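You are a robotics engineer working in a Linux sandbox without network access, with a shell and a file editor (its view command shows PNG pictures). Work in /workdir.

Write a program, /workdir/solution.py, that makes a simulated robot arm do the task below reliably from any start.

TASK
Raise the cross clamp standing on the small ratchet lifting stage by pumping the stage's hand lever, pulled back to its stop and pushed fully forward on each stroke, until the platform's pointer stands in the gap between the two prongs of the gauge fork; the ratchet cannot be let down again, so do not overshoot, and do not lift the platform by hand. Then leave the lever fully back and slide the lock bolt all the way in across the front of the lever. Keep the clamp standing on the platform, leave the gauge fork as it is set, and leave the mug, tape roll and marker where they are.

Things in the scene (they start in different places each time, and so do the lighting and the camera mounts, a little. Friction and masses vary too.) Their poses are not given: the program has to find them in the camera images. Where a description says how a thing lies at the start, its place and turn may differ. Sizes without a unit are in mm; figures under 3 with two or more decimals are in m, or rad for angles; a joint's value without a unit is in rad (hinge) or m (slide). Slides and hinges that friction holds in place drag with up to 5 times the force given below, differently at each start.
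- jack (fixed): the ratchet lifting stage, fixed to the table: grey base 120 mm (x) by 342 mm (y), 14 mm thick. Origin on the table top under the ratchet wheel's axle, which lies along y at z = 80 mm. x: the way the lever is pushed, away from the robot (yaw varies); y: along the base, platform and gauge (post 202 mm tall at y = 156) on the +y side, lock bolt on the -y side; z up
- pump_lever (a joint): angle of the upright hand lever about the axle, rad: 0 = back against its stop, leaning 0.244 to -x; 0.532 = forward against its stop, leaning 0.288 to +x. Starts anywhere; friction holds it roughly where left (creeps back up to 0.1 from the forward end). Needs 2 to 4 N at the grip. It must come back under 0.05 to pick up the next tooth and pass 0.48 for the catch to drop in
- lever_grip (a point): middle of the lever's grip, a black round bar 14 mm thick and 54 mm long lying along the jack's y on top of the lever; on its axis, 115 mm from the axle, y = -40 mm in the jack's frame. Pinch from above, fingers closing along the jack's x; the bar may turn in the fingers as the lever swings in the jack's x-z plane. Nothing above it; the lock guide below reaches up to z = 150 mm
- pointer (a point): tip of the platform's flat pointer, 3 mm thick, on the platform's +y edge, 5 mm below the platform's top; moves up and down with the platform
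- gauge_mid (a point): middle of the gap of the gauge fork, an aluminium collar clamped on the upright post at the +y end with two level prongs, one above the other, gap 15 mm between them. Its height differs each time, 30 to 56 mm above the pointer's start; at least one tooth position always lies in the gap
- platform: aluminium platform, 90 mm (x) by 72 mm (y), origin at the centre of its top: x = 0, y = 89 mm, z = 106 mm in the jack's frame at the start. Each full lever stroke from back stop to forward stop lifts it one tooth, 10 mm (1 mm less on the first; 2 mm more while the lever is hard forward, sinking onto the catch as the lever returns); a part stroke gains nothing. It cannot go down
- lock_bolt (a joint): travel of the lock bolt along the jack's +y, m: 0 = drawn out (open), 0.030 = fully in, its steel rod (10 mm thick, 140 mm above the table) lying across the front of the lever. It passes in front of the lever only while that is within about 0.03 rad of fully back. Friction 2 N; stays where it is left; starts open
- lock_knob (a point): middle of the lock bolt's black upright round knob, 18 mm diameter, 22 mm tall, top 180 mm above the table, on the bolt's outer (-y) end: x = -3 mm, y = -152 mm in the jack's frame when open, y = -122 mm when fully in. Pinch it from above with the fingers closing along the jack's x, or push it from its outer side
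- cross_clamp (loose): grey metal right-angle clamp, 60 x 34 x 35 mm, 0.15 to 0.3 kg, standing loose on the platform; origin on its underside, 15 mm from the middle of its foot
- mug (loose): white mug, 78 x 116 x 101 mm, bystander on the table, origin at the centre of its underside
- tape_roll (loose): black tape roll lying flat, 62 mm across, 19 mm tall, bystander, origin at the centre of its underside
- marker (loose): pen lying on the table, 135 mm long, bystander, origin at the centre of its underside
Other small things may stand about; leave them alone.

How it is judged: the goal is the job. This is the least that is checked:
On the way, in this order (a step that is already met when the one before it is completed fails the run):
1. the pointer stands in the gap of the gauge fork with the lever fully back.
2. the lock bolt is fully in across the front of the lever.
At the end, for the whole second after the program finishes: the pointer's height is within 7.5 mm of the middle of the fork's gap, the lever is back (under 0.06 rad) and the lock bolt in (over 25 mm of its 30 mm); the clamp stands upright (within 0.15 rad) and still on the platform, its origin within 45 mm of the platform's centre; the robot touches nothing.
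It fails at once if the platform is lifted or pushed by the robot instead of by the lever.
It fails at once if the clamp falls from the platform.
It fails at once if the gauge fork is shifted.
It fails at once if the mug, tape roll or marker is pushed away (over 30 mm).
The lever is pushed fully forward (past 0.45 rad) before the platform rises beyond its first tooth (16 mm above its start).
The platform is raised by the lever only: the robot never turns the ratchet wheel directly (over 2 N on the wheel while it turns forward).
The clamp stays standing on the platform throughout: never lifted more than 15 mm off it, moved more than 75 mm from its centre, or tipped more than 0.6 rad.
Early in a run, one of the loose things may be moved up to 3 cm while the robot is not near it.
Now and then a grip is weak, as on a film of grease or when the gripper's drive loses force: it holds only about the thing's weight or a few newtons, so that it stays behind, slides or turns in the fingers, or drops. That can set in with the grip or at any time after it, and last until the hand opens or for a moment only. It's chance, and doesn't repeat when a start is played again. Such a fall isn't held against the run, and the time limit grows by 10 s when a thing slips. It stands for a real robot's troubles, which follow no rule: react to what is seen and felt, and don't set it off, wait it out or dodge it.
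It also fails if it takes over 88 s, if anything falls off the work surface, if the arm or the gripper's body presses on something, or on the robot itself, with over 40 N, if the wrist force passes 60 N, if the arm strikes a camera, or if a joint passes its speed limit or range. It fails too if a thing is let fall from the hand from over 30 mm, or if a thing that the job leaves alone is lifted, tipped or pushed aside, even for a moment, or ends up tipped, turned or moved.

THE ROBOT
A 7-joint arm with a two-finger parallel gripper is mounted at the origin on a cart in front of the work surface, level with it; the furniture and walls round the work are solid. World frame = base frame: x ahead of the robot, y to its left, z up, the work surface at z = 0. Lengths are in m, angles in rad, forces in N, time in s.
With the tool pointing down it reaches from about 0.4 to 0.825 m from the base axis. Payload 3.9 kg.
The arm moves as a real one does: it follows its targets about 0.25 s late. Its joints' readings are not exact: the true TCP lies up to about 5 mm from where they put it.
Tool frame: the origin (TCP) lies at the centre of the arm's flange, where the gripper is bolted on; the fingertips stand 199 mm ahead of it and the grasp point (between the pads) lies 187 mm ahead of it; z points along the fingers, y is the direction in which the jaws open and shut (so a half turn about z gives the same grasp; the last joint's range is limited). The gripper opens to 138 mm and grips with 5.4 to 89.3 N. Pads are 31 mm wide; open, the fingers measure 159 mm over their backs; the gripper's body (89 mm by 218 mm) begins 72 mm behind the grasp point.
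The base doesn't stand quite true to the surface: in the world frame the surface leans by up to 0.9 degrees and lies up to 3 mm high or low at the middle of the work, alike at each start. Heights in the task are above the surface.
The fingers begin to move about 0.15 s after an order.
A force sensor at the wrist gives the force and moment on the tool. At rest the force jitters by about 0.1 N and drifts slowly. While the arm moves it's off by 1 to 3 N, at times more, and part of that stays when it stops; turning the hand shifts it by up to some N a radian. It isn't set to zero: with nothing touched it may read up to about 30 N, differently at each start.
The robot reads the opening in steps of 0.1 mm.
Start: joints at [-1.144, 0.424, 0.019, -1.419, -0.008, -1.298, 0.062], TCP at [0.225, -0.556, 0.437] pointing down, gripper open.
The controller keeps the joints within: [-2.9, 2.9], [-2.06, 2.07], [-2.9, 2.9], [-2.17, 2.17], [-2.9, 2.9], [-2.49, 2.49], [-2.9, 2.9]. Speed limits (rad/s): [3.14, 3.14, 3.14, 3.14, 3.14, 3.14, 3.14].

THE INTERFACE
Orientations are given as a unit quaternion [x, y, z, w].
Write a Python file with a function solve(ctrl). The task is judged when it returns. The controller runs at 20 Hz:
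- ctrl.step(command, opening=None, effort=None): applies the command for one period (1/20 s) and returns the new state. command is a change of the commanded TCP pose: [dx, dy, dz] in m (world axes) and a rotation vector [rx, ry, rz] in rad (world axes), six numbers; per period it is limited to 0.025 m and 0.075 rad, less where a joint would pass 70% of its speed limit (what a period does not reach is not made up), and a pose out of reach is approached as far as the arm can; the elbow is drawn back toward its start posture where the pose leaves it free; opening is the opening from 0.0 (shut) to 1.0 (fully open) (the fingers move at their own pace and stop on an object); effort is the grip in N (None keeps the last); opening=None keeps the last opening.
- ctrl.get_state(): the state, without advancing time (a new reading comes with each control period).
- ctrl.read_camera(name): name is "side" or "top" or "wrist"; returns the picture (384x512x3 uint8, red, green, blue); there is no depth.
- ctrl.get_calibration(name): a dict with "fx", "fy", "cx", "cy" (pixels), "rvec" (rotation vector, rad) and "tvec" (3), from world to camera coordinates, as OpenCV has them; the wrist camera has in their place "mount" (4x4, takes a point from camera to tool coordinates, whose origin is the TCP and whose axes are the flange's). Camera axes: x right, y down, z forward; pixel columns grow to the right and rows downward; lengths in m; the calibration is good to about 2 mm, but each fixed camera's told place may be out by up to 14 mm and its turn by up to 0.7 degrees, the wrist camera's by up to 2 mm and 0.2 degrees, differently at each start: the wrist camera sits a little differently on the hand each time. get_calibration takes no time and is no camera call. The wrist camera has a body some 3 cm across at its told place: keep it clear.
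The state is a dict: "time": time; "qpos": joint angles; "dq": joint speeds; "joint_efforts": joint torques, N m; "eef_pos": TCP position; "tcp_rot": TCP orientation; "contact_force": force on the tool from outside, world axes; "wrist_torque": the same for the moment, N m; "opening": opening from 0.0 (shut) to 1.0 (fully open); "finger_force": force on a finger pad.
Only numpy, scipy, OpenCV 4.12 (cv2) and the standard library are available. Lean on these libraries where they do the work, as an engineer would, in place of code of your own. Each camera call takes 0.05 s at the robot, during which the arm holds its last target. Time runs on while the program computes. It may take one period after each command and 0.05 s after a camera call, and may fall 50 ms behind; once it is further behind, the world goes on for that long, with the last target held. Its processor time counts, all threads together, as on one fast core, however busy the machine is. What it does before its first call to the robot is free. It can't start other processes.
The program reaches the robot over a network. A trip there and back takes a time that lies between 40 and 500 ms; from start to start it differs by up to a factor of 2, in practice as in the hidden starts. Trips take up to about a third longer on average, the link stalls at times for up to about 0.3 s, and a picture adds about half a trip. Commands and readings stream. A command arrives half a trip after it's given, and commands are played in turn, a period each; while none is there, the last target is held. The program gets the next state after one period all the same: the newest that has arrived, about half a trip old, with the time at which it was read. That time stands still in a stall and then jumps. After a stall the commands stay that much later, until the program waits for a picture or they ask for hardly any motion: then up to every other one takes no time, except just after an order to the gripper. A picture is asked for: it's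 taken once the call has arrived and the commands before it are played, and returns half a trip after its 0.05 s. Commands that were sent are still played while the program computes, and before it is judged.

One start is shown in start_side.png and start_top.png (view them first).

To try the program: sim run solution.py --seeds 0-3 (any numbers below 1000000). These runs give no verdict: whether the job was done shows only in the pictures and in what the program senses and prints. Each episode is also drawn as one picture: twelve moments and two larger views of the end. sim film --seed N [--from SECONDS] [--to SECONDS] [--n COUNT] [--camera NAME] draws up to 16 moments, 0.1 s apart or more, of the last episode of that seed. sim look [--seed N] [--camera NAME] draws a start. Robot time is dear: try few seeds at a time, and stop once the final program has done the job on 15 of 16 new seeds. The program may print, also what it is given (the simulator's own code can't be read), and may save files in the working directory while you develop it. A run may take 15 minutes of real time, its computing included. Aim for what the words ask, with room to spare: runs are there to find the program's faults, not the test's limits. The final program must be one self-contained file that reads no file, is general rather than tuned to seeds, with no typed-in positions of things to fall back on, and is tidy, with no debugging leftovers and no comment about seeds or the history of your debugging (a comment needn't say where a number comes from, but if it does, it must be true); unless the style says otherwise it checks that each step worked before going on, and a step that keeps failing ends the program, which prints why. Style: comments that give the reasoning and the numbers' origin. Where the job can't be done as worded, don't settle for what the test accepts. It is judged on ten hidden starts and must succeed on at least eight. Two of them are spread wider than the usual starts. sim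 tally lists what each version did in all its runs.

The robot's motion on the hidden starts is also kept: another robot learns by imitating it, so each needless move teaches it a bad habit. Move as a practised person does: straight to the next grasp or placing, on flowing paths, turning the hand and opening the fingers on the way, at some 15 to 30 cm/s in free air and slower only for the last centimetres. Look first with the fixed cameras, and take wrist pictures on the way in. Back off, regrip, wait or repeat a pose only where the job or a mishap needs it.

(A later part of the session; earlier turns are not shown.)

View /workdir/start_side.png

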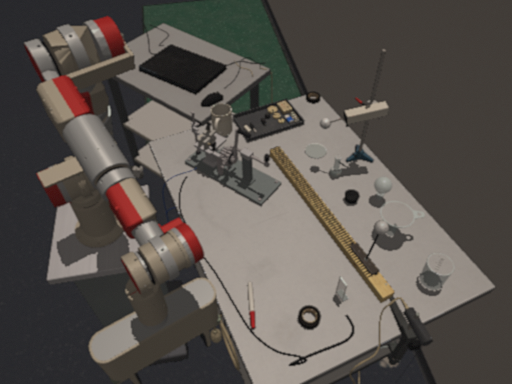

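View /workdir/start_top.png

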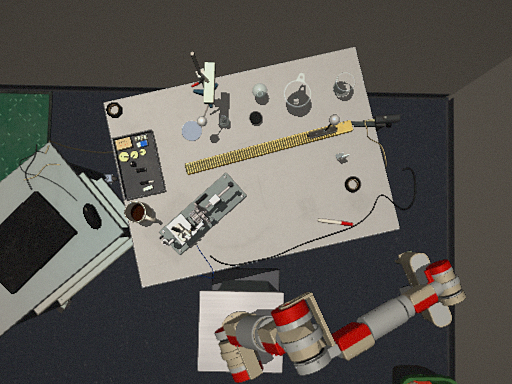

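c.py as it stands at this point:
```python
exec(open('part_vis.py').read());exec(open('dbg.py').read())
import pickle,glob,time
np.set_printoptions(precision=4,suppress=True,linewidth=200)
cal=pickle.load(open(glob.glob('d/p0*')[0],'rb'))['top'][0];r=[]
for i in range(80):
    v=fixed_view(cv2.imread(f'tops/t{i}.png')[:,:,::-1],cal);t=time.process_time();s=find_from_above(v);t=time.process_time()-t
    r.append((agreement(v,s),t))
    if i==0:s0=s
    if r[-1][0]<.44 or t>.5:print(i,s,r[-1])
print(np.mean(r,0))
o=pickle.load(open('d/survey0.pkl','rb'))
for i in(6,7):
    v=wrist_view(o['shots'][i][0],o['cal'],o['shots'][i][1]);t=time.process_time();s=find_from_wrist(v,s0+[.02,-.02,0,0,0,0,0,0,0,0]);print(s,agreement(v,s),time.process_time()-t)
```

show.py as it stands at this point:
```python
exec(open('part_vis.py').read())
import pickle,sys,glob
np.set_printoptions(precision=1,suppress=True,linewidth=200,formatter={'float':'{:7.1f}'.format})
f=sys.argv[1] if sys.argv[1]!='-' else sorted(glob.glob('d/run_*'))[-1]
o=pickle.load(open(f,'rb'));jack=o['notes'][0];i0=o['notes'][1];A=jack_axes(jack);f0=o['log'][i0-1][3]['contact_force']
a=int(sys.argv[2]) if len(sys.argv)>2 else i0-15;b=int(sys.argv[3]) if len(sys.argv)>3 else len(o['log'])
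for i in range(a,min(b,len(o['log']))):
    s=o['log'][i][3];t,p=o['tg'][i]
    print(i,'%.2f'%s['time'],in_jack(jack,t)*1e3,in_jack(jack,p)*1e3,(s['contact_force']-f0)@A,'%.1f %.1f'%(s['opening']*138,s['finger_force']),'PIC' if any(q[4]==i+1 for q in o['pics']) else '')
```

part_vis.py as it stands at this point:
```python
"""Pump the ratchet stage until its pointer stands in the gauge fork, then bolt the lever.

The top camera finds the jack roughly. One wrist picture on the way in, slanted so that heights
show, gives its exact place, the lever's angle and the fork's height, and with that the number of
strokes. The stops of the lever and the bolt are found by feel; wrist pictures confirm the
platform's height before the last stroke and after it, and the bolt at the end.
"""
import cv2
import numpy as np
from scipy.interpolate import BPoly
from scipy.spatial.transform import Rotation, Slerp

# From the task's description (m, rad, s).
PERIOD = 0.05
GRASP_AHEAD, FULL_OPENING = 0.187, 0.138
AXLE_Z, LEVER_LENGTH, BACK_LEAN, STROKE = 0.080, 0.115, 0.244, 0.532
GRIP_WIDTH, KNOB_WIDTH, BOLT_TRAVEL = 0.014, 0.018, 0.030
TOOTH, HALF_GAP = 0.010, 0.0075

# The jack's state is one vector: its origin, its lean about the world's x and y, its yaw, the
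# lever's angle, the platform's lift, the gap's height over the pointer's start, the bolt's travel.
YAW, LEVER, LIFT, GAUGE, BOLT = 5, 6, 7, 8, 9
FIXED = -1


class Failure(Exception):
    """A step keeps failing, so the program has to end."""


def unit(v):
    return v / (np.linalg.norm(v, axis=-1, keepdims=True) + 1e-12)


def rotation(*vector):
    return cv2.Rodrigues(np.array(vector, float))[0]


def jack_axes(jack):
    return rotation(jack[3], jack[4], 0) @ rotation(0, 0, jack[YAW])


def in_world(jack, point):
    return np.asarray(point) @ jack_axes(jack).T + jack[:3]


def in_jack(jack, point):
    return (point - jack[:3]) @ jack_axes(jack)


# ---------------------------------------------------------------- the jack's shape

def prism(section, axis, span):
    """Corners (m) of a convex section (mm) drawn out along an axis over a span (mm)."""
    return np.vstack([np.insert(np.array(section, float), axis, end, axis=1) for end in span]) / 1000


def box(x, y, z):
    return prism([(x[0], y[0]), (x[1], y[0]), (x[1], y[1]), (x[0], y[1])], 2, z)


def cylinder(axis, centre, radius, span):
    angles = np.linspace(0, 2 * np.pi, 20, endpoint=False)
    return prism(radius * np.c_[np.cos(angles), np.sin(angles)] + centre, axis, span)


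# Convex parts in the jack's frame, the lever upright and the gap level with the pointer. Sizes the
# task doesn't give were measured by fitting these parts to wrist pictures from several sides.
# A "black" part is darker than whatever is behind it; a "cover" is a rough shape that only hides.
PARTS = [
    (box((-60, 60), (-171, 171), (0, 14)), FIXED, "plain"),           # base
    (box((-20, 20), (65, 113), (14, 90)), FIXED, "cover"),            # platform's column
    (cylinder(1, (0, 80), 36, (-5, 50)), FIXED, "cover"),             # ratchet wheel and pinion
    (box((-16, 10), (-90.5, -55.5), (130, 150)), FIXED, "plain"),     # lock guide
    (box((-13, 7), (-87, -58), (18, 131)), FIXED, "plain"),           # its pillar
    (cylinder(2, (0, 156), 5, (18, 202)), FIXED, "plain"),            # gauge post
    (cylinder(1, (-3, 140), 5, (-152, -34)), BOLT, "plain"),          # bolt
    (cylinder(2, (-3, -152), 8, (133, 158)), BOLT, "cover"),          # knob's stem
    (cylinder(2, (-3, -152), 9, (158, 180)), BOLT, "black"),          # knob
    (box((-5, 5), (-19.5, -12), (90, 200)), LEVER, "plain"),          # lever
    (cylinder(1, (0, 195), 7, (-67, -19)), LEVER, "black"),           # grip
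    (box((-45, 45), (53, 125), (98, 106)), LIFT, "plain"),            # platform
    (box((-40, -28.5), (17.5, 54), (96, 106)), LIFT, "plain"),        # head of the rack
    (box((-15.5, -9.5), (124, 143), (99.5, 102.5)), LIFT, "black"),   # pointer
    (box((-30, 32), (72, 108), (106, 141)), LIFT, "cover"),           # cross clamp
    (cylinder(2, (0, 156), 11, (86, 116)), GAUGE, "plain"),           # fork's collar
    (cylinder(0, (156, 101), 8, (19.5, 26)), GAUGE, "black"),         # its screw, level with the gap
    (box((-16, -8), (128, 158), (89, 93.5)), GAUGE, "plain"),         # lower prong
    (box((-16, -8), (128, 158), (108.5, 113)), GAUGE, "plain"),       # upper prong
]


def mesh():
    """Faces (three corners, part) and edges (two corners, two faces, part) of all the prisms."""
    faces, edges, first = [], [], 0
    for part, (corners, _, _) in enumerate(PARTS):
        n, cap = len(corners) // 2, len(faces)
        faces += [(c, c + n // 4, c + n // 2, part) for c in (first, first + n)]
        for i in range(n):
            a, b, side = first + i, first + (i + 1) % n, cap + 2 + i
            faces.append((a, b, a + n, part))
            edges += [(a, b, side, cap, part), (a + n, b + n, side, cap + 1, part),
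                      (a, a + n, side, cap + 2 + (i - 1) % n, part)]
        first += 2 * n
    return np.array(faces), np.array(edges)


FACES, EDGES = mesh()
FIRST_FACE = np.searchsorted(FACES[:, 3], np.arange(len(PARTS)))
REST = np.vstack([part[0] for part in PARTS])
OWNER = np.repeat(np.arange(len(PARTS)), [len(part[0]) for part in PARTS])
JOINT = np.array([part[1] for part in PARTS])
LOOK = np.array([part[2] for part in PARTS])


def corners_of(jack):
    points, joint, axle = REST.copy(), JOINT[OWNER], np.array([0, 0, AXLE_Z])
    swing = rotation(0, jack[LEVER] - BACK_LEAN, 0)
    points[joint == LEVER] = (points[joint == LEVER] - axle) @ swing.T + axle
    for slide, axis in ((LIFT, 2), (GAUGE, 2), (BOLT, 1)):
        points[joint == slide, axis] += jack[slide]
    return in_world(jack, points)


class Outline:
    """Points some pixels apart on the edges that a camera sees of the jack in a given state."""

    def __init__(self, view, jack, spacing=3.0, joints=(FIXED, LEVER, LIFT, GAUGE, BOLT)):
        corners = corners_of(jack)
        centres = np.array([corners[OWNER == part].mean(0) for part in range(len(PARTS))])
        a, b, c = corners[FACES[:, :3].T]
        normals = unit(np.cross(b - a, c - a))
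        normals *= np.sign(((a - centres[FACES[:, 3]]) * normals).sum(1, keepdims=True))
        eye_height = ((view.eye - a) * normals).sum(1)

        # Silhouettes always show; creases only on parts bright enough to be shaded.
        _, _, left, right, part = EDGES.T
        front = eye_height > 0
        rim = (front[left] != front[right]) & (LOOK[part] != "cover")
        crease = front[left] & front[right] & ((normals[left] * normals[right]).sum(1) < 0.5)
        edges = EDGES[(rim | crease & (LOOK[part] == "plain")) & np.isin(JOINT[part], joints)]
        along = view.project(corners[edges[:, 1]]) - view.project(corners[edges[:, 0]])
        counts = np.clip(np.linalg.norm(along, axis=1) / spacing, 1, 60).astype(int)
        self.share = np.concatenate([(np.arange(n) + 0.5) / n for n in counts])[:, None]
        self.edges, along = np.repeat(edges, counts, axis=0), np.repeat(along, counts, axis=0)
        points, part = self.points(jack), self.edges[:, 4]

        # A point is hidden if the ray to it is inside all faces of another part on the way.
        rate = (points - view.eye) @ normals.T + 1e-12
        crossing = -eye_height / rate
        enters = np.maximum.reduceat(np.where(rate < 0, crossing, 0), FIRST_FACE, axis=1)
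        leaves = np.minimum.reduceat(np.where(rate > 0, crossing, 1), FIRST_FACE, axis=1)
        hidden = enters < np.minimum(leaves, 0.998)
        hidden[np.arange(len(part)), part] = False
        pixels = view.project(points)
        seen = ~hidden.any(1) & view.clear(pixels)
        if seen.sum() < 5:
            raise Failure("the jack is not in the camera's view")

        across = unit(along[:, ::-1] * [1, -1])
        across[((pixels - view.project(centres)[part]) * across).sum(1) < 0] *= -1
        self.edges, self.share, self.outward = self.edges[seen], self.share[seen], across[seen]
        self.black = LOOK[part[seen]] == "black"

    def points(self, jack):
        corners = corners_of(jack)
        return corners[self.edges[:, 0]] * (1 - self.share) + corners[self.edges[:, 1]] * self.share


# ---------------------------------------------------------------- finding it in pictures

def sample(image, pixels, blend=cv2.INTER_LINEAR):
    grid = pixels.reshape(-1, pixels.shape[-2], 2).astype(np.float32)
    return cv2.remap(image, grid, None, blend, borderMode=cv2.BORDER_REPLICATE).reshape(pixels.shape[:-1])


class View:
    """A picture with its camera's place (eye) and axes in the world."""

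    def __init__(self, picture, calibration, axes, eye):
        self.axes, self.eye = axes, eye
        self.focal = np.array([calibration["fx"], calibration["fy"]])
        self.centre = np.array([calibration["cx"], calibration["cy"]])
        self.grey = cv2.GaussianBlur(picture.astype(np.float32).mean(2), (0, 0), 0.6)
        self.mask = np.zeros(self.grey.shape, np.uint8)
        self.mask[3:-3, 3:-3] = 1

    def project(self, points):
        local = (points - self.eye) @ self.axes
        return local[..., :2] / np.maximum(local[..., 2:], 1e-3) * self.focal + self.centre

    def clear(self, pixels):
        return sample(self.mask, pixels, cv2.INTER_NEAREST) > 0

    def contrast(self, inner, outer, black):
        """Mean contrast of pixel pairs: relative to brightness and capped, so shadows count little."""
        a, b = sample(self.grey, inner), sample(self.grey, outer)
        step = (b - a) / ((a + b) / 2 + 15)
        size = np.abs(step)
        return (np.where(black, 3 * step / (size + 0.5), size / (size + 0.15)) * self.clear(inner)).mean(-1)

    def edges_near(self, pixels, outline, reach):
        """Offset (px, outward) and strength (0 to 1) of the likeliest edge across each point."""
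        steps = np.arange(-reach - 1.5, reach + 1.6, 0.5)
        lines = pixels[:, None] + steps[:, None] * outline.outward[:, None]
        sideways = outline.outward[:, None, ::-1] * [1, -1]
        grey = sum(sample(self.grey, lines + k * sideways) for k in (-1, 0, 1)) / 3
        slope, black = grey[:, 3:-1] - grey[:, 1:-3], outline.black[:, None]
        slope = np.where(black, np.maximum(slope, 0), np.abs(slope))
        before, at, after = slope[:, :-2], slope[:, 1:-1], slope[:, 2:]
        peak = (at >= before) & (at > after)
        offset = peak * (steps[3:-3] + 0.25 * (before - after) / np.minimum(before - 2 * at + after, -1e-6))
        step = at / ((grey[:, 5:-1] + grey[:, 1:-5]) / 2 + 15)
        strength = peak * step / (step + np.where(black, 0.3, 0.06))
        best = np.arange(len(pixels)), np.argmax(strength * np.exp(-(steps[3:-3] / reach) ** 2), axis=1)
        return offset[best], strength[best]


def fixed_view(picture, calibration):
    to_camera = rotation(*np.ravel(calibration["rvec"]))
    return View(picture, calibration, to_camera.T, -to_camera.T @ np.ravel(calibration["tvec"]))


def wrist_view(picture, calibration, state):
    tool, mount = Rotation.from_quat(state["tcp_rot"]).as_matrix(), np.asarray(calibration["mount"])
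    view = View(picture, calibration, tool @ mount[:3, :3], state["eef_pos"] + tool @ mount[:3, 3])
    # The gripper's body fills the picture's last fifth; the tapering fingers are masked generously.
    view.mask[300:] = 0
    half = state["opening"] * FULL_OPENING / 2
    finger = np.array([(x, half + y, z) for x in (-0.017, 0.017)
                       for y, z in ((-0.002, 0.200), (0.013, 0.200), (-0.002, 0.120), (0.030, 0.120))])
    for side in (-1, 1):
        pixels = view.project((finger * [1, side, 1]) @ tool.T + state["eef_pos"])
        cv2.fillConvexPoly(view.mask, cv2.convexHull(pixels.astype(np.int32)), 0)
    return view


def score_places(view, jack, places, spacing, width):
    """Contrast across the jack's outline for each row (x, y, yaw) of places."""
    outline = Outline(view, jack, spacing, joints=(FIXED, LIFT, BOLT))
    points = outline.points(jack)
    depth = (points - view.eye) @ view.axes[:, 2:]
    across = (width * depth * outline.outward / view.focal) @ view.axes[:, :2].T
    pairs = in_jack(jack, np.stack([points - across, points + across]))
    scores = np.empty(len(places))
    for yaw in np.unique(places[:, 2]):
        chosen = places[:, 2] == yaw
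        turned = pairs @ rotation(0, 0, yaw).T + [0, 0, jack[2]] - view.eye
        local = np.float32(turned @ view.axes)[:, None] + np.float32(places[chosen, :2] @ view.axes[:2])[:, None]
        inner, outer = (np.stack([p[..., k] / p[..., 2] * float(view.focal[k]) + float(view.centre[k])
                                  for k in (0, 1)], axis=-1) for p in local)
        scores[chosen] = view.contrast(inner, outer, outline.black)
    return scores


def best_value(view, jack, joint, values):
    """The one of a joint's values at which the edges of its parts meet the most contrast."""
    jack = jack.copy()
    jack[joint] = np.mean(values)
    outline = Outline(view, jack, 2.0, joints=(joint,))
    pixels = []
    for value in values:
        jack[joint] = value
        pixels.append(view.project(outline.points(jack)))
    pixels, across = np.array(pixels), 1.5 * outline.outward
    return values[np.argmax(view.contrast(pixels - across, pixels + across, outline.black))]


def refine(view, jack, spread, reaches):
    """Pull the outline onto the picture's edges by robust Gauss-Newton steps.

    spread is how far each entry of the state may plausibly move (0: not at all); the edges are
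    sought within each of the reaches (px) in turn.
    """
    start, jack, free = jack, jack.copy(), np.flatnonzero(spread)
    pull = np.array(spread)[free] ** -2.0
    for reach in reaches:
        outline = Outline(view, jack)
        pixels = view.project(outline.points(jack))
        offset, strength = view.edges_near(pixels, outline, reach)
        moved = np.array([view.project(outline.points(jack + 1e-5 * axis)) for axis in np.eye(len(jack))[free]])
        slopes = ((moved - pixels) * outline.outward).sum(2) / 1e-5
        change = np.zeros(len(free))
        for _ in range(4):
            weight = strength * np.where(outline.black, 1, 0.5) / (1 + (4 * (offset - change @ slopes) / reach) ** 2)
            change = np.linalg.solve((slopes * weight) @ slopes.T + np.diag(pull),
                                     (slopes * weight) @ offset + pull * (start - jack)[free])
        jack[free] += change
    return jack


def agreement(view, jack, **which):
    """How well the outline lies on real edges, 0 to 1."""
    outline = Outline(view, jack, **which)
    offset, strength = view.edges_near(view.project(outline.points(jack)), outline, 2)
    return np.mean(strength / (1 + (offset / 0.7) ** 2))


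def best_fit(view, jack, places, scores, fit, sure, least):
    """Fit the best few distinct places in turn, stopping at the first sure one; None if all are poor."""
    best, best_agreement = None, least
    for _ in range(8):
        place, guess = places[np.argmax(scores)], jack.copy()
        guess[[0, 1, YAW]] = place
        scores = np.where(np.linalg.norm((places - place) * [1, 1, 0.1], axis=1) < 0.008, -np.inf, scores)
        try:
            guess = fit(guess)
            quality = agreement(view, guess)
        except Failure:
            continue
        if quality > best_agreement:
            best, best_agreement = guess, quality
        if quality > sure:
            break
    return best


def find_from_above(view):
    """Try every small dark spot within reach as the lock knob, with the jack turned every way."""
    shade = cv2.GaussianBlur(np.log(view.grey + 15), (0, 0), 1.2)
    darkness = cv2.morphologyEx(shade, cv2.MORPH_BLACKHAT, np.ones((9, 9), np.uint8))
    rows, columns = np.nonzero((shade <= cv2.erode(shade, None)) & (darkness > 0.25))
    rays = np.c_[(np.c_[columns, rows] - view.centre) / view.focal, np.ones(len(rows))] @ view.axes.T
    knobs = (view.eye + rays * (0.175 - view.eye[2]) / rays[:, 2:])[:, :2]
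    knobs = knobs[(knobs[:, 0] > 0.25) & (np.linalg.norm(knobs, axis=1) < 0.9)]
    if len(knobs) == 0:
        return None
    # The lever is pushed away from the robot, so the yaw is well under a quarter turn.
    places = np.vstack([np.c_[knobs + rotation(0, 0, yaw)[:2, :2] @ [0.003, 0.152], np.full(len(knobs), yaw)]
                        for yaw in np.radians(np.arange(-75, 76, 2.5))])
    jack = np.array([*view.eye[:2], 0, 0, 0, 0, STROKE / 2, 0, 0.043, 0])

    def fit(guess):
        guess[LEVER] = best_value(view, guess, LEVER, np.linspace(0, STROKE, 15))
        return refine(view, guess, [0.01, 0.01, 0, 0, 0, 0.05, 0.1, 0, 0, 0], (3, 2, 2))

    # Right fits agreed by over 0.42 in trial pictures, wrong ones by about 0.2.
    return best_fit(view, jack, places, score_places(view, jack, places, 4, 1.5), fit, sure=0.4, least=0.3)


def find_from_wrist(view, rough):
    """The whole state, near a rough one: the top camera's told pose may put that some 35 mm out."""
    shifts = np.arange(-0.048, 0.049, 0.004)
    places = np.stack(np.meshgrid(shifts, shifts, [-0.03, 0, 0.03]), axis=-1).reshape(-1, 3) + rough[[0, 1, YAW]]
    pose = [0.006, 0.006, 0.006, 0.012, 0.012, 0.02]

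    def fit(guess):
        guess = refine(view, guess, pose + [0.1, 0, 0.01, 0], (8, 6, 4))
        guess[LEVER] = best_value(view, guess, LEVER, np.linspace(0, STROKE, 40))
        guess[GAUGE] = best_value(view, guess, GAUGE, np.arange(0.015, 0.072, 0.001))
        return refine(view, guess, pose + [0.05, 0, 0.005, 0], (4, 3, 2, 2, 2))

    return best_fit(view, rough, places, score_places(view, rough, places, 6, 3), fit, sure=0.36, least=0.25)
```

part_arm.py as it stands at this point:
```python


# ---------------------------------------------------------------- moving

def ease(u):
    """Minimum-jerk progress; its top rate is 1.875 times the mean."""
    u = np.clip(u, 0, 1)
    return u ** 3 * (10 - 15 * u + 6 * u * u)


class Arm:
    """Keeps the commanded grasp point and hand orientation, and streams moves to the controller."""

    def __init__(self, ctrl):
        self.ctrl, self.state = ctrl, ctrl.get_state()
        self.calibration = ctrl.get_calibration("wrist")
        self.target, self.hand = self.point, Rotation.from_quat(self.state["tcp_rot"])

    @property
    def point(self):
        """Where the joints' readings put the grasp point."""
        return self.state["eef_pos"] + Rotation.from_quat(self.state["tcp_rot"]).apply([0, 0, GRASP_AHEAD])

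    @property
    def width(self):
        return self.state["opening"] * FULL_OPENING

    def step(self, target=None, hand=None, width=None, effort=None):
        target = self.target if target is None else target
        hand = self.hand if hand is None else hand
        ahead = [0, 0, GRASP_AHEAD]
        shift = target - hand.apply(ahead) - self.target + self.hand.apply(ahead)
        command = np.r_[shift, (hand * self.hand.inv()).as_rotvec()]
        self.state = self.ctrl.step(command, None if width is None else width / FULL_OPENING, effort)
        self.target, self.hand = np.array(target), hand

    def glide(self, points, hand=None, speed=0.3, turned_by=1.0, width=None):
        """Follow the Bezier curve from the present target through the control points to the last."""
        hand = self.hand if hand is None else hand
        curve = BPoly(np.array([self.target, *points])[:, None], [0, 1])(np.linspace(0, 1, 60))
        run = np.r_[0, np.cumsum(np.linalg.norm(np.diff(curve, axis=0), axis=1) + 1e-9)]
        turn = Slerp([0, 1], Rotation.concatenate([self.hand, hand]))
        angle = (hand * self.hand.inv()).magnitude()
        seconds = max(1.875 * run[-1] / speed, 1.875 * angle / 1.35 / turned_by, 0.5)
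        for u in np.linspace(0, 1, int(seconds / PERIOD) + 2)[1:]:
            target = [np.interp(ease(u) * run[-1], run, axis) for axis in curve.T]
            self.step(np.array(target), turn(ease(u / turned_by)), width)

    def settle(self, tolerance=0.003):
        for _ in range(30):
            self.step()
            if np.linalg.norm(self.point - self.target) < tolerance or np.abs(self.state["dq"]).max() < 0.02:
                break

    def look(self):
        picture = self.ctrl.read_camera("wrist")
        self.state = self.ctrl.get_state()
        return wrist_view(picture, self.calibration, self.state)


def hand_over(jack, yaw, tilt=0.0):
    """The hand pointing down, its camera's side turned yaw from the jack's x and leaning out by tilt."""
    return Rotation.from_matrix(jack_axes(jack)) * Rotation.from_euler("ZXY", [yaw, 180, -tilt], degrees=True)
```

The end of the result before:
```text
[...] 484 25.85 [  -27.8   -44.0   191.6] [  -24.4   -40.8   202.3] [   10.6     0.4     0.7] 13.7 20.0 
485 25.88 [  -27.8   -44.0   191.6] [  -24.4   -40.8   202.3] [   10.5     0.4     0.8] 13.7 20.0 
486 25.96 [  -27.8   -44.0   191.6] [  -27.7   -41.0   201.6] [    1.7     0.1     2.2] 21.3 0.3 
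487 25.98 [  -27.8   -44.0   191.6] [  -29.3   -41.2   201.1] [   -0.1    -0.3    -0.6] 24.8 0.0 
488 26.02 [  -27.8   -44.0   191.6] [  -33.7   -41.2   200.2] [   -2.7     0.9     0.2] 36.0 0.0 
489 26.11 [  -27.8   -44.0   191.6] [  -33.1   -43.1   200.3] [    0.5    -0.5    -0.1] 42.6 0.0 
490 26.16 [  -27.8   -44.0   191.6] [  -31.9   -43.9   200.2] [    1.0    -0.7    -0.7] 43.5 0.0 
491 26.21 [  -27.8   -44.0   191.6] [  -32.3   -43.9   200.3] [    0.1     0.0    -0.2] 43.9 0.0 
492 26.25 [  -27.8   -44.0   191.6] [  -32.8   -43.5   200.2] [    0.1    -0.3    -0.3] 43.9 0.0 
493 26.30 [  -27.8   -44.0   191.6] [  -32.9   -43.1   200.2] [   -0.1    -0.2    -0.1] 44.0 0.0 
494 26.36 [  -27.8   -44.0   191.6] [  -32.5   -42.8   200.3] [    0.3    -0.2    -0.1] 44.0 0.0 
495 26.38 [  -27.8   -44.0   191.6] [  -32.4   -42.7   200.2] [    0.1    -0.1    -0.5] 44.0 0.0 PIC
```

```bash
cd /workdir; cat > c.py <<'E'
exec(open('part_vis.py').read());exec(open('dbg.py').read())
import pickle,glob,time
np.set_printoptions(precision=4,suppress=True,linewidth=200)
o=pickle.load(open(sorted(glob.glob('d/run_*'))[-1],'rb'));j=o['notes'][0];T=[]
for k,(n,p,c,s,i) in enumerate(o['pics'][1:]):
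    v=wrist_view(p,c,s)
    if k:
        j=j.copy();j[LEVER]=best_value(v,j,LEVER,np.linspace(0,STROKE,40));j[LIFT]=best_value(v,j,LIFT,np.arange(0,.07,.001))
        j=refine(v,j,[.006,.006,.006,.012,.012,.02,.05,.005,0,0],(8,6,4,3,2,2))
    print(j,agreement(v,j));T.append(draw(v,p,j,2)[:620])
cv2.imwrite('z.png',cv2.vconcat([cv2.hconcat(T[i*2:i*2+2]) for i in range(2)]))
E
python3 c.py; python3 show.py - 50 100
```

View /workdir/z.png

```text
[ 0.5235  0.0549 -0.0032  0.0098  0.006   0.3315  0.2476  0.      0.0443  0.    ] 0.46045740860201423
[ 0.5274  0.0534 -0.0031  0.0084 -0.0018  0.3347  0.2592 -0.0036  0.0443  0.    ] 0.4618348474568906
[ 0.5273  0.0536 -0.003   0.01   -0.0008  0.3336  0.2062  0.004   0.0443  0.    ] 0.41592006236292345
[ 0.5272  0.0537 -0.0029  0.0109  0.0003  0.3345  0.2004  0.0037  0.0443  0.    ] 0.43325269406378714
[ 0.5273  0.055  -0.0027  0.0092  0.0029  0.3394 -0.004   0.0049  0.0443  0.    ] 0.46327095047991146
50 2.82 [  -12.8    66.6   251.8] [  -97.0   -30.3   261.3] [    1.1    -1.3     0.9] 44.0 0.0 
51 2.88 [   -6.6    73.9   251.9] [  -84.1   -14.9   261.4] [    2.3     0.4    -1.2] 44.0 0.0 
52 2.91 [   -1.0    80.4   251.9] [  -77.0    -6.5   261.5] [    1.7    -1.2    -1.0] 44.0 0.0 
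53 2.95 [    3.9    86.1   252.0] [  -68.5     3.3   261.6] [    0.2    -0.8    -0.3] 44.0 0.0 
54 3.02 [    8.2    91.0   252.0] [  -54.4    19.3   261.7] [    2.0    -2.4    -1.0] 44.0 0.0 
55 3.08 [   11.8    95.2   252.0] [  -45.4    29.6   261.7] [    1.8    -1.7    -1.8] 44.0 0.0 
56 3.12 [   14.7    98.7   252.0] [  -36.8    40.0   261.8] [    2.2    -1.7     0.0] 44.0 0.0 
57 3.17 [   17.2   101.5   252.1] [  -28.8    50.2   261.8] [    2.4    -0.7    -0.9] 44.0 0.0 
58 3.23 [   19.0   103.7   252.1] [  -21.6    59.0   261.8] [    3.6    -0.3    -1.9] 44.0 0.0 
59 3.27 [   20.4   105.3   252.1] [  -16.2    65.5   261.8] [    2.4    -0.3    -1.6] 44.0 0.0 
60 3.33 [   21.4   106.4   252.1] [   -9.3    73.8   261.8] [    2.0     0.1    -1.6] 44.0 0.0 
61 3.38 [   22.0   107.1   252.1] [   -4.1    80.3   261.8] [    1.8    -1.0    -1.5] 44.0 0.0 
62 3.41 [   22.3   107.5   252.1] [   -0.9    84.4   261.8] [    2.9    -1.3    -0.5] 44.0 0.0 
63 3.46 [   22.4   107.6   252.1] [    3.4    90.4   261.8] [    2.0    -0.7    -0.2] 44.0 0.0 
64 3.52 [   22.5   107.6   252.1] [    7.7    96.6   261.9] [    0.4     0.8    -0.6] 44.0 0.0 
65 3.57 [   22.5   107.6   252.1] [   11.1   100.3   261.9] [    1.5     0.2    -1.7] 44.0 0.0 
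66 3.62 [   22.5   107.6   252.1] [   14.4   102.8   261.6] [    2.4    -0.9    -1.9] 44.0 0.0 
67 3.67 [   22.5   107.6   252.1] [   16.7   104.1   261.3] [    1.7    -0.3    -1.5] 44.0 0.0 
68 3.72 [   22.5   107.6   252.1] [   18.2   104.8   261.1] [    2.2    -0.3    -1.2] 44.0 0.0 
69 3.77 [   22.5   107.6   252.1] [   19.7   105.1   260.8] [    2.3     0.1    -1.6] 44.0 0.0 
70 3.82 [   22.5   107.6   252.1] [   20.7   105.2   260.6] [    2.3    -0.4    -1.4] 44.0 0.0 
71 3.88 [   22.5   107.6   252.1] [   21.4   105.6   260.4] [    1.7    -0.3    -1.4] 44.0 0.0 
72 3.91 [   22.5   107.6   252.1] [   21.7   105.9   260.3] [    1.4    -0.4    -0.9] 44.0 0.0 
73 3.96 [   22.5   107.6   252.1] [   22.1   106.1   260.2] [    1.7    -0.4    -1.1] 44.0 0.0 
74 4.02 [   22.5   107.6   252.1] [   22.3   106.3   260.1] [    1.7    -0.5    -0.9] 44.0 0.0 
75 4.07 [   22.5   107.6   252.1] [   22.4   106.4   260.1] [    1.9    -0.4    -0.8] 44.0 0.0 
76 4.11 [   22.5   107.6   252.1] [   22.5   106.5   260.1] [    2.0    -0.5    -1.1] 44.0 0.0 
77 4.16 [   22.5   107.6   252.1] [   22.5   106.6   260.1] [    1.8    -0.5    -0.9] 44.0 0.0 
78 4.22 [   22.5   107.6   252.1] [   22.5   106.8   260.1] [    1.8    -0.7    -1.2] 44.0 0.0 
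79 4.27 [   22.5   107.6   252.1] [   22.4   106.8   260.2] [    1.8    -0.7    -1.0] 44.0 0.0 
80 4.33 [   22.5   107.6   252.1] [   22.3   106.9   260.2] [    1.7    -0.5    -1.0] 44.0 0.0 
81 4.38 [   22.5   107.6   252.1] [   22.3   107.0   260.3] [    1.7    -0.5    -0.9] 44.0 0.0 
82 4.42 [   22.5   107.6   252.1] [   22.2   107.1   260.3] [    1.5    -0.7    -1.0] 44.0 0.0 
83 4.46 [   22.5   107.6   252.1] [   22.1   107.1   260.4] [    1.5    -0.6    -1.0] 44.0 0.0 
84 4.53 [   22.5   107.6   252.1] [   22.0   107.2   260.4] [    1.8    -0.6    -1.2] 44.0 0.0 
85 4.57 [   22.5   107.6   252.1] [   22.0   107.2   260.4] [    1.5    -0.7    -1.1] 44.0 0.0 
86 4.60 [   22.5   107.6   252.1] [   22.2   107.2   260.4] [    1.8    -0.8    -0.9] 44.0 0.0 
87 4.67 [   22.5   107.6   252.1] [   22.3   107.3   260.2] [    1.5    -0.8    -1.1] 44.0 0.0 
88 4.72 [   22.5   107.6   252.1] [   22.5   107.4   260.2] [    1.5    -0.7    -1.0] 44.0 0.0 
89 4.77 [   22.5   107.6   252.1] [   22.5   107.4   260.2] [    1.6    -0.5    -1.0] 44.0 0.0 
90 4.82 [   22.5   107.6   252.1] [   22.6   107.4   260.1] [    1.6    -0.5    -1.0] 44.0 0.0 
91 4.86 [   22.5   107.6   252.1] [   22.6   107.4   260.1] [    1.7    -0.6    -0.8] 44.0 0.0 
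92 4.92 [   22.5   107.6   252.1] [   22.7   107.4   260.1] [    1.5    -0.6    -0.9] 44.0 0.0 
93 4.97 [   22.5   107.6   252.1] [   22.7   107.4   260.1] [    1.5    -0.8    -0.9] 44.0 0.0 
94 5.01 [   22.5   107.6   252.1] [   22.7   107.5   260.1] [    1.5    -0.6    -0.8] 44.0 0.0 PIC
95 5.46 [   22.4   107.6   252.1] [   22.8   107.6   260.0] [    1.6    -0.8    -0.7] 44.0 0.0 
96 5.53 [   22.4   107.5   252.1] [   22.9   107.8   260.0] [    1.7    -0.8    -0.5] 44.0 0.0 
97 5.58 [   22.4   107.2   252.1] [   22.9   108.0   260.0] [    1.7    -0.7    -0.7] 44.0 0.0 
98 5.63 [   22.3   106.7   252.2] [   22.9   108.3   260.0] [    1.6    -0.6    -0.6] 44.0 0.0 
99 5.68 [   22.2   106.0   252.2] [   23.0   108.6   259.9] [    1.5    -0.6    -0.9] 44.0 0.0
```

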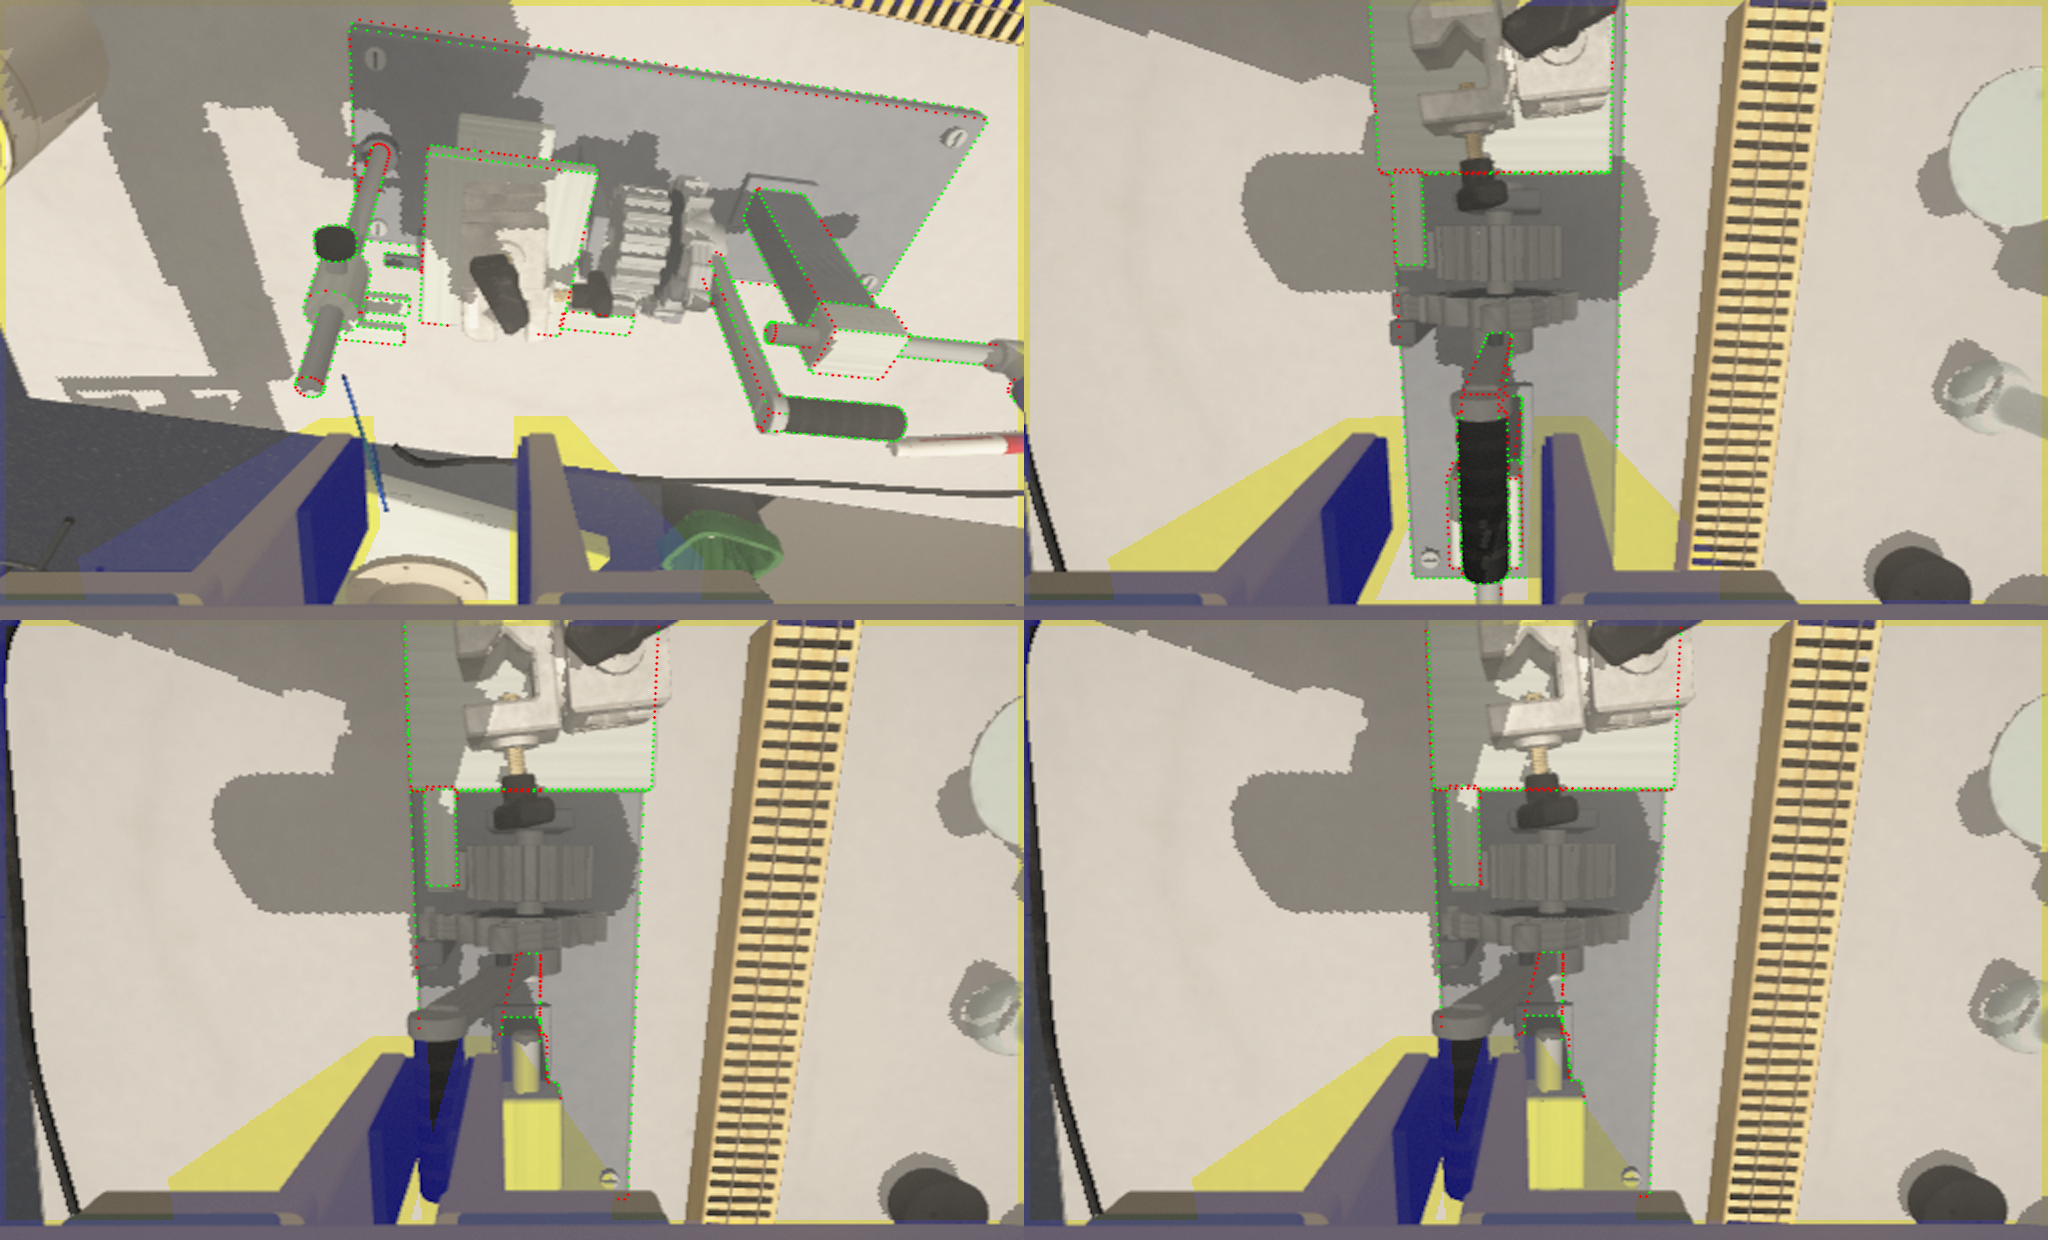

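```bash
cd /workdir; python3 - <<'E'
s=open('part_vis.py').read()
s=s.replace('''    # The gripper's body fills the picture's last fifth; the tapering fingers are masked generously.
    view.mask[300:] = 0''','''    # The gripper fills the picture's last quarter; its fingers are masked with some 2 mm to spare.
    view.mask[283:] = 0''')
s=s.replace('''    finger = np.array([(x, half + y, z) for x in (-0.017, 0.017)
                       for y, z in ((-0.002, 0.200), (0.013, 0.200), (-0.002, 0.120), (0.030, 0.120))])''','''    finger = np.array([(x, half + y, z) for x in (-0.015, 0.015)
                       for y, z in ((-0.002, 0.200), (0.011, 0.200), (-0.002, 0.120), (0.014, 0.120))])''')
i=s.index('def find_from_wrist')
s=s[:i]+'''def find_from_wrist(view, rough, doubt, unknown):
    """The jack's state, given a rough one whose place may be out by doubt and some unknown joints."""
    shifts = np.linspace(-doubt, doubt, 2 * round(doubt / 0.004) + 1)
    places = np.stack(np.meshgrid(shifts, shifts, [-0.02, 0, 0.02]), axis=-1).reshape(-1, 3) + rough[[0, 1, YAW]]
    # The pose may move by what the joints' readings and the table's lean leave open.
    spread = np.array([0.006, 0.006, 0.006, 0.012, 0.012, 0.02, 0.05, 0.005, 0.005, 0.005])
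    spread[[joint for joint in TRIAL_VALUES if joint not in unknown]] = 0

    def fit(guess):
        for reaches in ((6, 4, 3), (3, 2, 2, 2)):
            for joint in unknown:
                guess[joint] = best_value(view, guess, joint, TRIAL_VALUES[joint])
            guess = refine(view, guess, spread, reaches)
        return guess

    return best_fit(view, rough, places, score_places(view, rough, places, 6, 3), fit, sure=0.38, least=0.28)
'''
s=s.replace('''FIXED = -1
''','''FIXED = -1
TRIAL_VALUES = {LEVER: np.linspace(0, STROKE, 40), LIFT: np.arange(-0.004, 0.073, 0.001),
                GAUGE: np.arange(0.015, 0.072, 0.001), BOLT: np.linspace(0, BOLT_TRAVEL, 31)}
''')
s=s.replace("np.linspace(0, STROKE, 15))","TRIAL_VALUES[LEVER])")
s=s.replace('''def agreement(view, jack, **which):''','def agreement(view, jack):').replace("Outline(view, jack, **which)","Outline(view, jack)")
s=s.replace('''GRASP_AHEAD, FULL''','''START_TCP = np.array([0.225, -0.556, 0.437])
GRASP_AHEAD, FULL''')
s=s.replace('''"""A step keeps failing, so the program has to end."""
''','''"""A step keeps failing, so the program has to end."""


class Mishap(Exception):
    """A step went wrong in a way that a fresh look and another try may mend."""


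class Slip(Mishap):
    """The fingers have lost their hold."""
''').replace('raise Failure("the jack is not in','raise Mishap("the jack is not in').replace("except Failure:","except Mishap:")
s=s.replace('''wrist pictures confirm the
platform's height before the last stroke and after it, and the bolt at the end.''','''wrist pictures confirm the
platform's height after the last stroke and the bolt's travel at the end.''')
open('part_vis.py','w').write(s)
E
cat > part_arm.py <<'E'


# ---------------------------------------------------------------- moving

UP = np.array([0.0, 0.0, 1.0])


def progress(cruise, ramp):
    """Share of a move done after each period: cruise seconds at full speed, spread by smooth ramps."""
    count = int(np.ceil((max(cruise, ramp) + ramp) / PERIOD))
    times = (np.arange(count) + 0.5) * PERIOD
    speeds = np.sin(np.pi / 2 * np.minimum(np.minimum(times, times[::-1]) / ramp, 1)) ** 2
    return np.cumsum(speeds) / speeds.sum()


class Arm:
    """Keeps the commanded grasp point and hand orientation, and streams moves to the controller."""

    def __init__(self, ctrl):
        self.ctrl, self.state = ctrl, ctrl.get_state()
        self.calibration = ctrl.get_calibration("wrist")
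        # In its first moments the arm sags about 9 mm under the told start pose, which is its target.
        x_axis = Rotation.from_quat(self.state["tcp_rot"]).apply([1, 0, 0])
        self.hand = Rotation.from_euler("ZX", [np.arctan2(x_axis[1], x_axis[0]), np.pi])
        self.target = START_TCP - GRASP_AHEAD * UP

    @property
    def point(self):
        """Where the joints' readings put the grasp point."""
        return self.state["eef_pos"] + Rotation.from_quat(self.state["tcp_rot"]).apply(GRASP_AHEAD * UP)

    @property
    def width(self):
        return self.state["opening"] * FULL_OPENING

    def step(self, target=None, hand=None, width=None, effort=None):
        target = self.target if target is None else target
        hand = self.hand if hand is None else hand
        shift = target - self.target - hand.apply(GRASP_AHEAD * UP) + self.hand.apply(GRASP_AHEAD * UP)
        command = np.r_[shift, (hand * self.hand.inv()).as_rotvec()]
        self.state = self.ctrl.step(command, None if width is None else width / FULL_OPENING, effort)
        self.target, self.hand = target, hand

    def glide(self, points, hand=None, width=None, speed=0.2, ramp=0.4):
        """Follow the Bezier curve from the present target past the control points to the last one."""
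        hand = self.hand if hand is None else hand
        curve = BPoly(np.array([self.target, *points])[:, None], [0, 1])(np.linspace(0, 1, 60))
        run = np.r_[0, np.cumsum(np.linalg.norm(np.diff(curve, axis=0), axis=1) + 1e-9)]
        turn = Slerp([0, 1], Rotation.concatenate([self.hand, hand]))
        # The controller turns the hand by 1.5 rad/s at most.
        for share in progress(max(run[-1] / speed, (hand * self.hand.inv()).magnitude() / 1.3), ramp):
            target = np.array([np.interp(share * run[-1], run, axis) for axis in curve.T])
            self.step(target, turn(min(share, 1)), width)

    def arrive(self, tolerance):
        """Wait, in free air, for the lagging arm; make up for any motion the controller dropped."""
        for _ in range(2):
            for _ in range(30):
                if np.linalg.norm(self.point - self.target) < tolerance:
                    return
                self.step()
            target, hand = self.target, self.hand
            self.target, self.hand = self.point, Rotation.from_quat(self.state["tcp_rot"])
            self.glide([target], hand)
        raise Mishap("the arm does not reach its target")

    def await_grip(self, thickness, effort):
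        for _ in range(40):
            if self.state["finger_force"] > effort / 2 or self.width < thickness + 0.001:
                break
            self.step()
        if abs(self.width - thickness) > 0.003:
            raise Slip(f"the fingers stopped {1000 * self.width:.0f} mm apart")

    def look(self):
        picture = self.ctrl.read_camera("wrist")
        self.state = self.ctrl.get_state()
        return wrist_view(picture, self.calibration, self.state)


def hand_over(jack, yaw, tilt=0.0):
    """The hand pointing down, its camera's side turned yaw degrees from the jack's x and leaning out."""
    return Rotation.from_matrix(jack_axes(jack)) * Rotation.from_euler("ZXY", [yaw, 180, -tilt], degrees=True)
E
cat > part_main.py <<'E'


# ---------------------------------------------------------------- the job

# Seen from beyond the jack, 45 degrees down, the fork stands clear of the clamp and a millimetre of
# height is most of a pixel. The fingertips stay 35 mm above the post, the jack's highest point.
LOOK_POINT, LOOK_YAW, LOOK_TILT = (0.025, 0.088, 0.250), 10, 31
GRASP_YAW = 90          # fingers closing along the jack's x, the camera over the platform
GRIP_Y = -0.043         # middle of the part of the grip that stands clear of the lever
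KNOB = np.array([-0.003, -0.152, 0.174])    # pinched here, the fingertips stay above the knob's stem
READY_WIDTH = 0.052     # 17 mm or more to spare on each side of the grip or the knob
LEVER_EFFORT = 24       # more than the lever can drag, yet the bar turns easily between the pads
KNOB_EFFORT = 40        # only friction carries the bolt, which may drag with 10 N
BACK, FORWARD = -1, 1
TRIES = 3


def tooth_height(tooth):
    return max(tooth * TOOTH - 0.001, 0)


def nearest_tooth(height):
    return round((height + 0.001) / TOOTH)


def grip_point(travel):
    """The grip's middle (jack's frame) at a travel along its arc; beyond the stops, on the tangent."""
    angle = np.clip(travel / LEVER_LENGTH, 0, STROKE)
    beyond, sin, cos = travel - angle * LEVER_LENGTH, np.sin(angle - BACK_LEAN), np.cos(angle - BACK_LEAN)
    return np.array([LEVER_LENGTH * sin + beyond * cos, GRIP_Y, AXLE_Z + LEVER_LENGTH * cos - beyond * sin])


def grip_travel(point):
    """The travel at which the grip has this point's x: the pads let the bar ride up and down."""
    return LEVER_LENGTH * (np.arcsin(np.clip(point[0] / LEVER_LENGTH, -1, 1)) + BACK_LEAN)


class Job:
    def __init__(self, arm, jack):
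        self.arm, self.jack = arm, jack
        self.no_force = np.array(arm.state["contact_force"])
        self.seat = np.zeros(3)     # the hand's offset from the middle of the grip that it holds
        # The arm gives about 1 mm per newton and trails a moving lever by 6 mm, so a target 11 mm
        # beyond a stop brings the lever home and presses it there with some 5 N.
        self.lead = 0.011

    def hand_in_jack(self):
        return in_jack(self.jack, self.arm.point)

    def measure(self, doubt, unknown):
        """Update the jack's state from a wrist picture; False, and no change, if it shows no good fit."""
        found = find_from_wrist(self.arm.look(), self.jack, doubt, unknown)
        if found is not None:
            self.jack = found
        return found is not None

    def inspect(self, unknown, via=()):
        """Go to the slanted view and measure there, trying from higher up if that fails."""
        for attempt in range(TRIES):
            point = in_world(self.jack, LOOK_POINT) + 0.025 * attempt * UP
            self.arm.glide([*via, point], hand_over(self.jack, LOOK_YAW, LOOK_TILT), READY_WIDTH, speed=0.3, ramp=0.6)
            self.arm.arrive(0.008)
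            # The top camera's told pose may put the jack some 35 mm out.
            if self.measure(0.048, unknown):
                return
            via = ()
        raise Failure("the wrist camera can't make out the jack")

    def reach_down(self, point):
        """Swing over the point and come straight down on it, the turn of the hand done before."""
        point = in_world(self.jack, point)
        above = max(self.arm.target[2] - point[2], 0.05) * UP
        self.arm.glide([point + above, point + above, point], hand_over(self.jack, GRASP_YAW), READY_WIDTH, ramp=0.5)
        self.arm.arrive(0.006)

    def pinch(self, effort):
        self.no_force = np.array(self.arm.state["contact_force"])
        self.arm.step(width=0, effort=effort)

    def let_go(self):
        """Take the load off the fingers as they open, so that the hand doesn't spring aside."""
        self.arm.glide([self.arm.point], width=READY_WIDTH, ramp=0.15)
        for _ in range(30):
            if self.arm.width > KNOB_WIDTH + 0.006:
                return
            self.arm.step()
        raise Failure("the fingers do not open")

    def run_to_stop(self, path, travel_of, stop, sense, thickness, feel):
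        """Carry the held part along path(travel) to its stop; return how far short of it the hand reads.

        With feel, go on until the hand stands still under a rising force. Without, return 3 mm early:
        the commands under way finish the stroke while the next one begins.
        """
        arm = self.arm
        start = travel_of(in_jack(self.jack, arm.target))
        end = stop + sense * (self.lead + 0.002 * feel)
        plan = list(start + (end - start) * progress(abs(end - start) / 0.15, 0.3))
        against = -sense * unit(path(stop + 0.001) - path(stop)) @ jack_axes(self.jack).T
        rest_short, rest_push, rest_time, waited = np.inf, 0.0, 0.0, 0
        for _ in range(160):
            if plan:
                travel = plan.pop(0)
            else:
                waited += 1
                if waited > 8 and arm.state["time"] - rest_time > 0.15:
                    travel += sense * 0.0015    # stiffer than expected: lean harder
            arm.step(in_world(self.jack, path(travel)))
            force = arm.state["contact_force"] - self.no_force
            short = sense * (stop - travel_of(self.hand_in_jack()))
            if abs(arm.width - thickness) > 0.004 or short < -0.007:
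                raise Slip("the grip gave way")
            if abs(short - rest_short) > 0.0003:
                rest_short, rest_push, rest_time = short, force @ against, arm.state["time"]
            felt = short < 0.004 and force @ against > max(rest_push, 2) + 3.5
            if felt or short < 0.003 and not feel:
                self.lead = max(self.lead, sense * (travel - stop) - 0.004)
                return short
            if np.linalg.norm(force) > 32 or sense * (travel - stop) > 0.035:
                break
        raise Mishap(f"it stuck {1000 * short:.0f} mm short of its stop")

    def pinch_lever(self):
        """Close on the grip. A picture taken meanwhile places the jack anew, from the working pose."""
        self.pinch(LEVER_EFFORT)
        self.measure(0.012, (LEVER, LIFT))
        self.arm.await_grip(GRIP_WIDTH, LEVER_EFFORT)
        hand = self.hand_in_jack()
        self.seat = hand - grip_point(grip_travel(hand))

    def take_lever(self):
        self.reach_down(grip_point(self.jack[LEVER] * LEVER_LENGTH))
        self.pinch_lever()

    def swing(self, sense, feel=False):
        """Bring the lever to one of its stops, gripping it afresh if it slips."""
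        stop = STROKE * LEVER_LENGTH if sense == FORWARD else 0.0
        for _ in range(TRIES):
            try:
                short = self.run_to_stop(lambda travel: grip_point(travel) + self.seat, grip_travel,
                                         stop, sense, GRIP_WIDTH, feel)
            except Slip:
                print("The lever slipped; gripping it again.")
                # The bar lies against the trailing finger.
                travel = grip_travel(self.hand_in_jack()) - sense * max(self.arm.width - GRIP_WIDTH, 0) / 2
                grip = grip_point(np.clip(travel, 0, STROKE * LEVER_LENGTH))
                self.arm.glide([in_world(self.jack, grip)], width=READY_WIDTH, ramp=0.3)
                self.arm.arrive(0.006)
                self.pinch_lever()
                continue
            if feel:
                # Touch places the stop better than any picture does.
                self.jack[:3] = in_world(self.jack, [-sense * short, 0, 0])
            self.jack[LEVER] = stop / LEVER_LENGTH
            return
        raise Mishap("the lever keeps slipping")

    def raise_platform(self):
        """Pump up to the tooth nearest the gap's middle; ends holding the lever against its back stop."""
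        goal, tooth = nearest_tooth(self.jack[GAUGE]), 0
        print(f"The gap is {1000 * self.jack[GAUGE]:.1f} mm above the pointer: {goal} strokes.")
        for _ in range(TRIES):
            try:
                self.take_lever()
                self.swing(BACK, feel=True)
                for stroke in range(tooth + 1, goal + 1):
                    self.swing(FORWARD)
                    self.swing(BACK, feel=stroke == goal)
                self.jack[LIFT] = tooth_height(goal)
                if self.measure(0.004, (LIFT,)) and nearest_tooth(self.jack[LIFT] + LIFT_BIAS) == goal:
                    return
                raise Mishap("the platform doesn't look as high as it should")
            except Mishap as mishap:
                print(f"Looking at the pointer again, because {mishap}.")
            # An extra stroke can't be undone, so only the slanted view may ask for one.
            self.let_go()
            above = self.arm.target + 0.07 * UP
            self.inspect((LEVER, LIFT), via=(above, above))
            tooth = nearest_tooth(self.jack[LIFT])
            if tooth > goal:
                raise Failure("the pointer stands above the gap")
        raise Failure("the pointer can't be brought into the gap")

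    def knob_point(self):
        return KNOB + [0, self.jack[BOLT], 0]

    def go_from_lever_to_knob(self):
        """The grip's free end points at the knob, so the open fingers slide off one and round the other."""
        self.let_go()
        self.arm.glide([in_world(self.jack, self.knob_point())], width=READY_WIDTH + 0.012)
        self.arm.arrive(0.005)

    def slide_bolt(self):
        self.pinch(KNOB_EFFORT)
        self.arm.await_grip(KNOB_WIDTH, KNOB_EFFORT)
        drawn_out = self.hand_in_jack() - [0, self.jack[BOLT], 0]
        self.run_to_stop(lambda travel: drawn_out + [0, travel, 0], lambda point: point[1] - drawn_out[1],
                         BOLT_TRAVEL, FORWARD, KNOB_WIDTH, feel=True)

    def lock_lever(self):
        """Slide the bolt in, lift the hand clear and check from there."""
        self.go_from_lever_to_knob()
        for attempt in range(TRIES + 1):
            felt_home = False
            try:
                self.slide_bolt()
                felt_home = True
            except Mishap as mishap:
                print(f"Trouble with the bolt: {mishap}.")
            self.let_go()
            self.arm.glide([self.arm.target + 0.06 * UP])
            self.arm.arrive(0.010)
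            self.jack[BOLT] = BOLT_TRAVEL * felt_home
            if not self.measure(0.008, (BOLT, LEVER)):
                raise Failure("the wrist camera can't make out the bolt")
            # The bolt only passes a lever that is fully back, so it vouches for both.
            if self.jack[BOLT] > BOLT_TRAVEL - 0.002:
                return
            if attempt == TRIES:
                raise Failure(f"the bolt goes in only {1000 * self.jack[BOLT]:.0f} mm")
            if self.jack[LEVER] > 0.02:
                self.take_lever()
                self.swing(BACK, feel=True)
                self.go_from_lever_to_knob()
            else:
                self.reach_down(self.knob_point())


def locate(ctrl):
    for _ in range(TRIES):
        jack = find_from_above(fixed_view(ctrl.read_camera("top"), ctrl.get_calibration("top")))
        if jack is not None:
            return jack
    raise Failure("the top camera can't find the jack")


def solve(ctrl):
    try:
        jack = locate(ctrl)
        job = Job(Arm(ctrl), jack)
        job.inspect((LEVER, GAUGE))
        job.raise_platform()
        job.lock_lever()
        print("Done: the pointer stands in the gap and the lever is bolted.")
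    except (Failure, Mishap) as reason:
        print(f"Stopped: {reason}.")
E
sed -i 's/^BACK, FORWARD = -1, 1/LIFT_BIAS = 0.003\nBACK, FORWARD = -1, 1/' part_main.py
cat >> part_log.py <<'E'
_me = Job.measure
def _measure(self, doubt, unknown):
    before = self.jack.copy(); r = _me(self, doubt, unknown); NOTES.append((before, doubt, unknown, self.jack.copy()))
    print('  t=%.1f' % self.arm.state['time'], r, np.round(self.jack * 1000, 1).tolist()); return r
Job.measure = _measure
E
cat > build.sh <<'E'
cat part_vis.py part_arm.py part_main.py > solution.py; cat solution.py part_log.py > dev.py
E
sed -i "s/jack=o\['notes'\]\[0\];i0=o\['notes'\]\[1\]/jack=o['notes'][1][3];i0=o['pics'][2][4]/; s/^for i in range(a,min(b,len(o\['log'\])))/for i in range(a,min(b,len(o['log'])),int(sys.argv[4]) if len(sys.argv)>4 else 1)/" show.py
sh build.sh; sim run dev.py --seeds 2; python3 show.py - 60 1000 2
```

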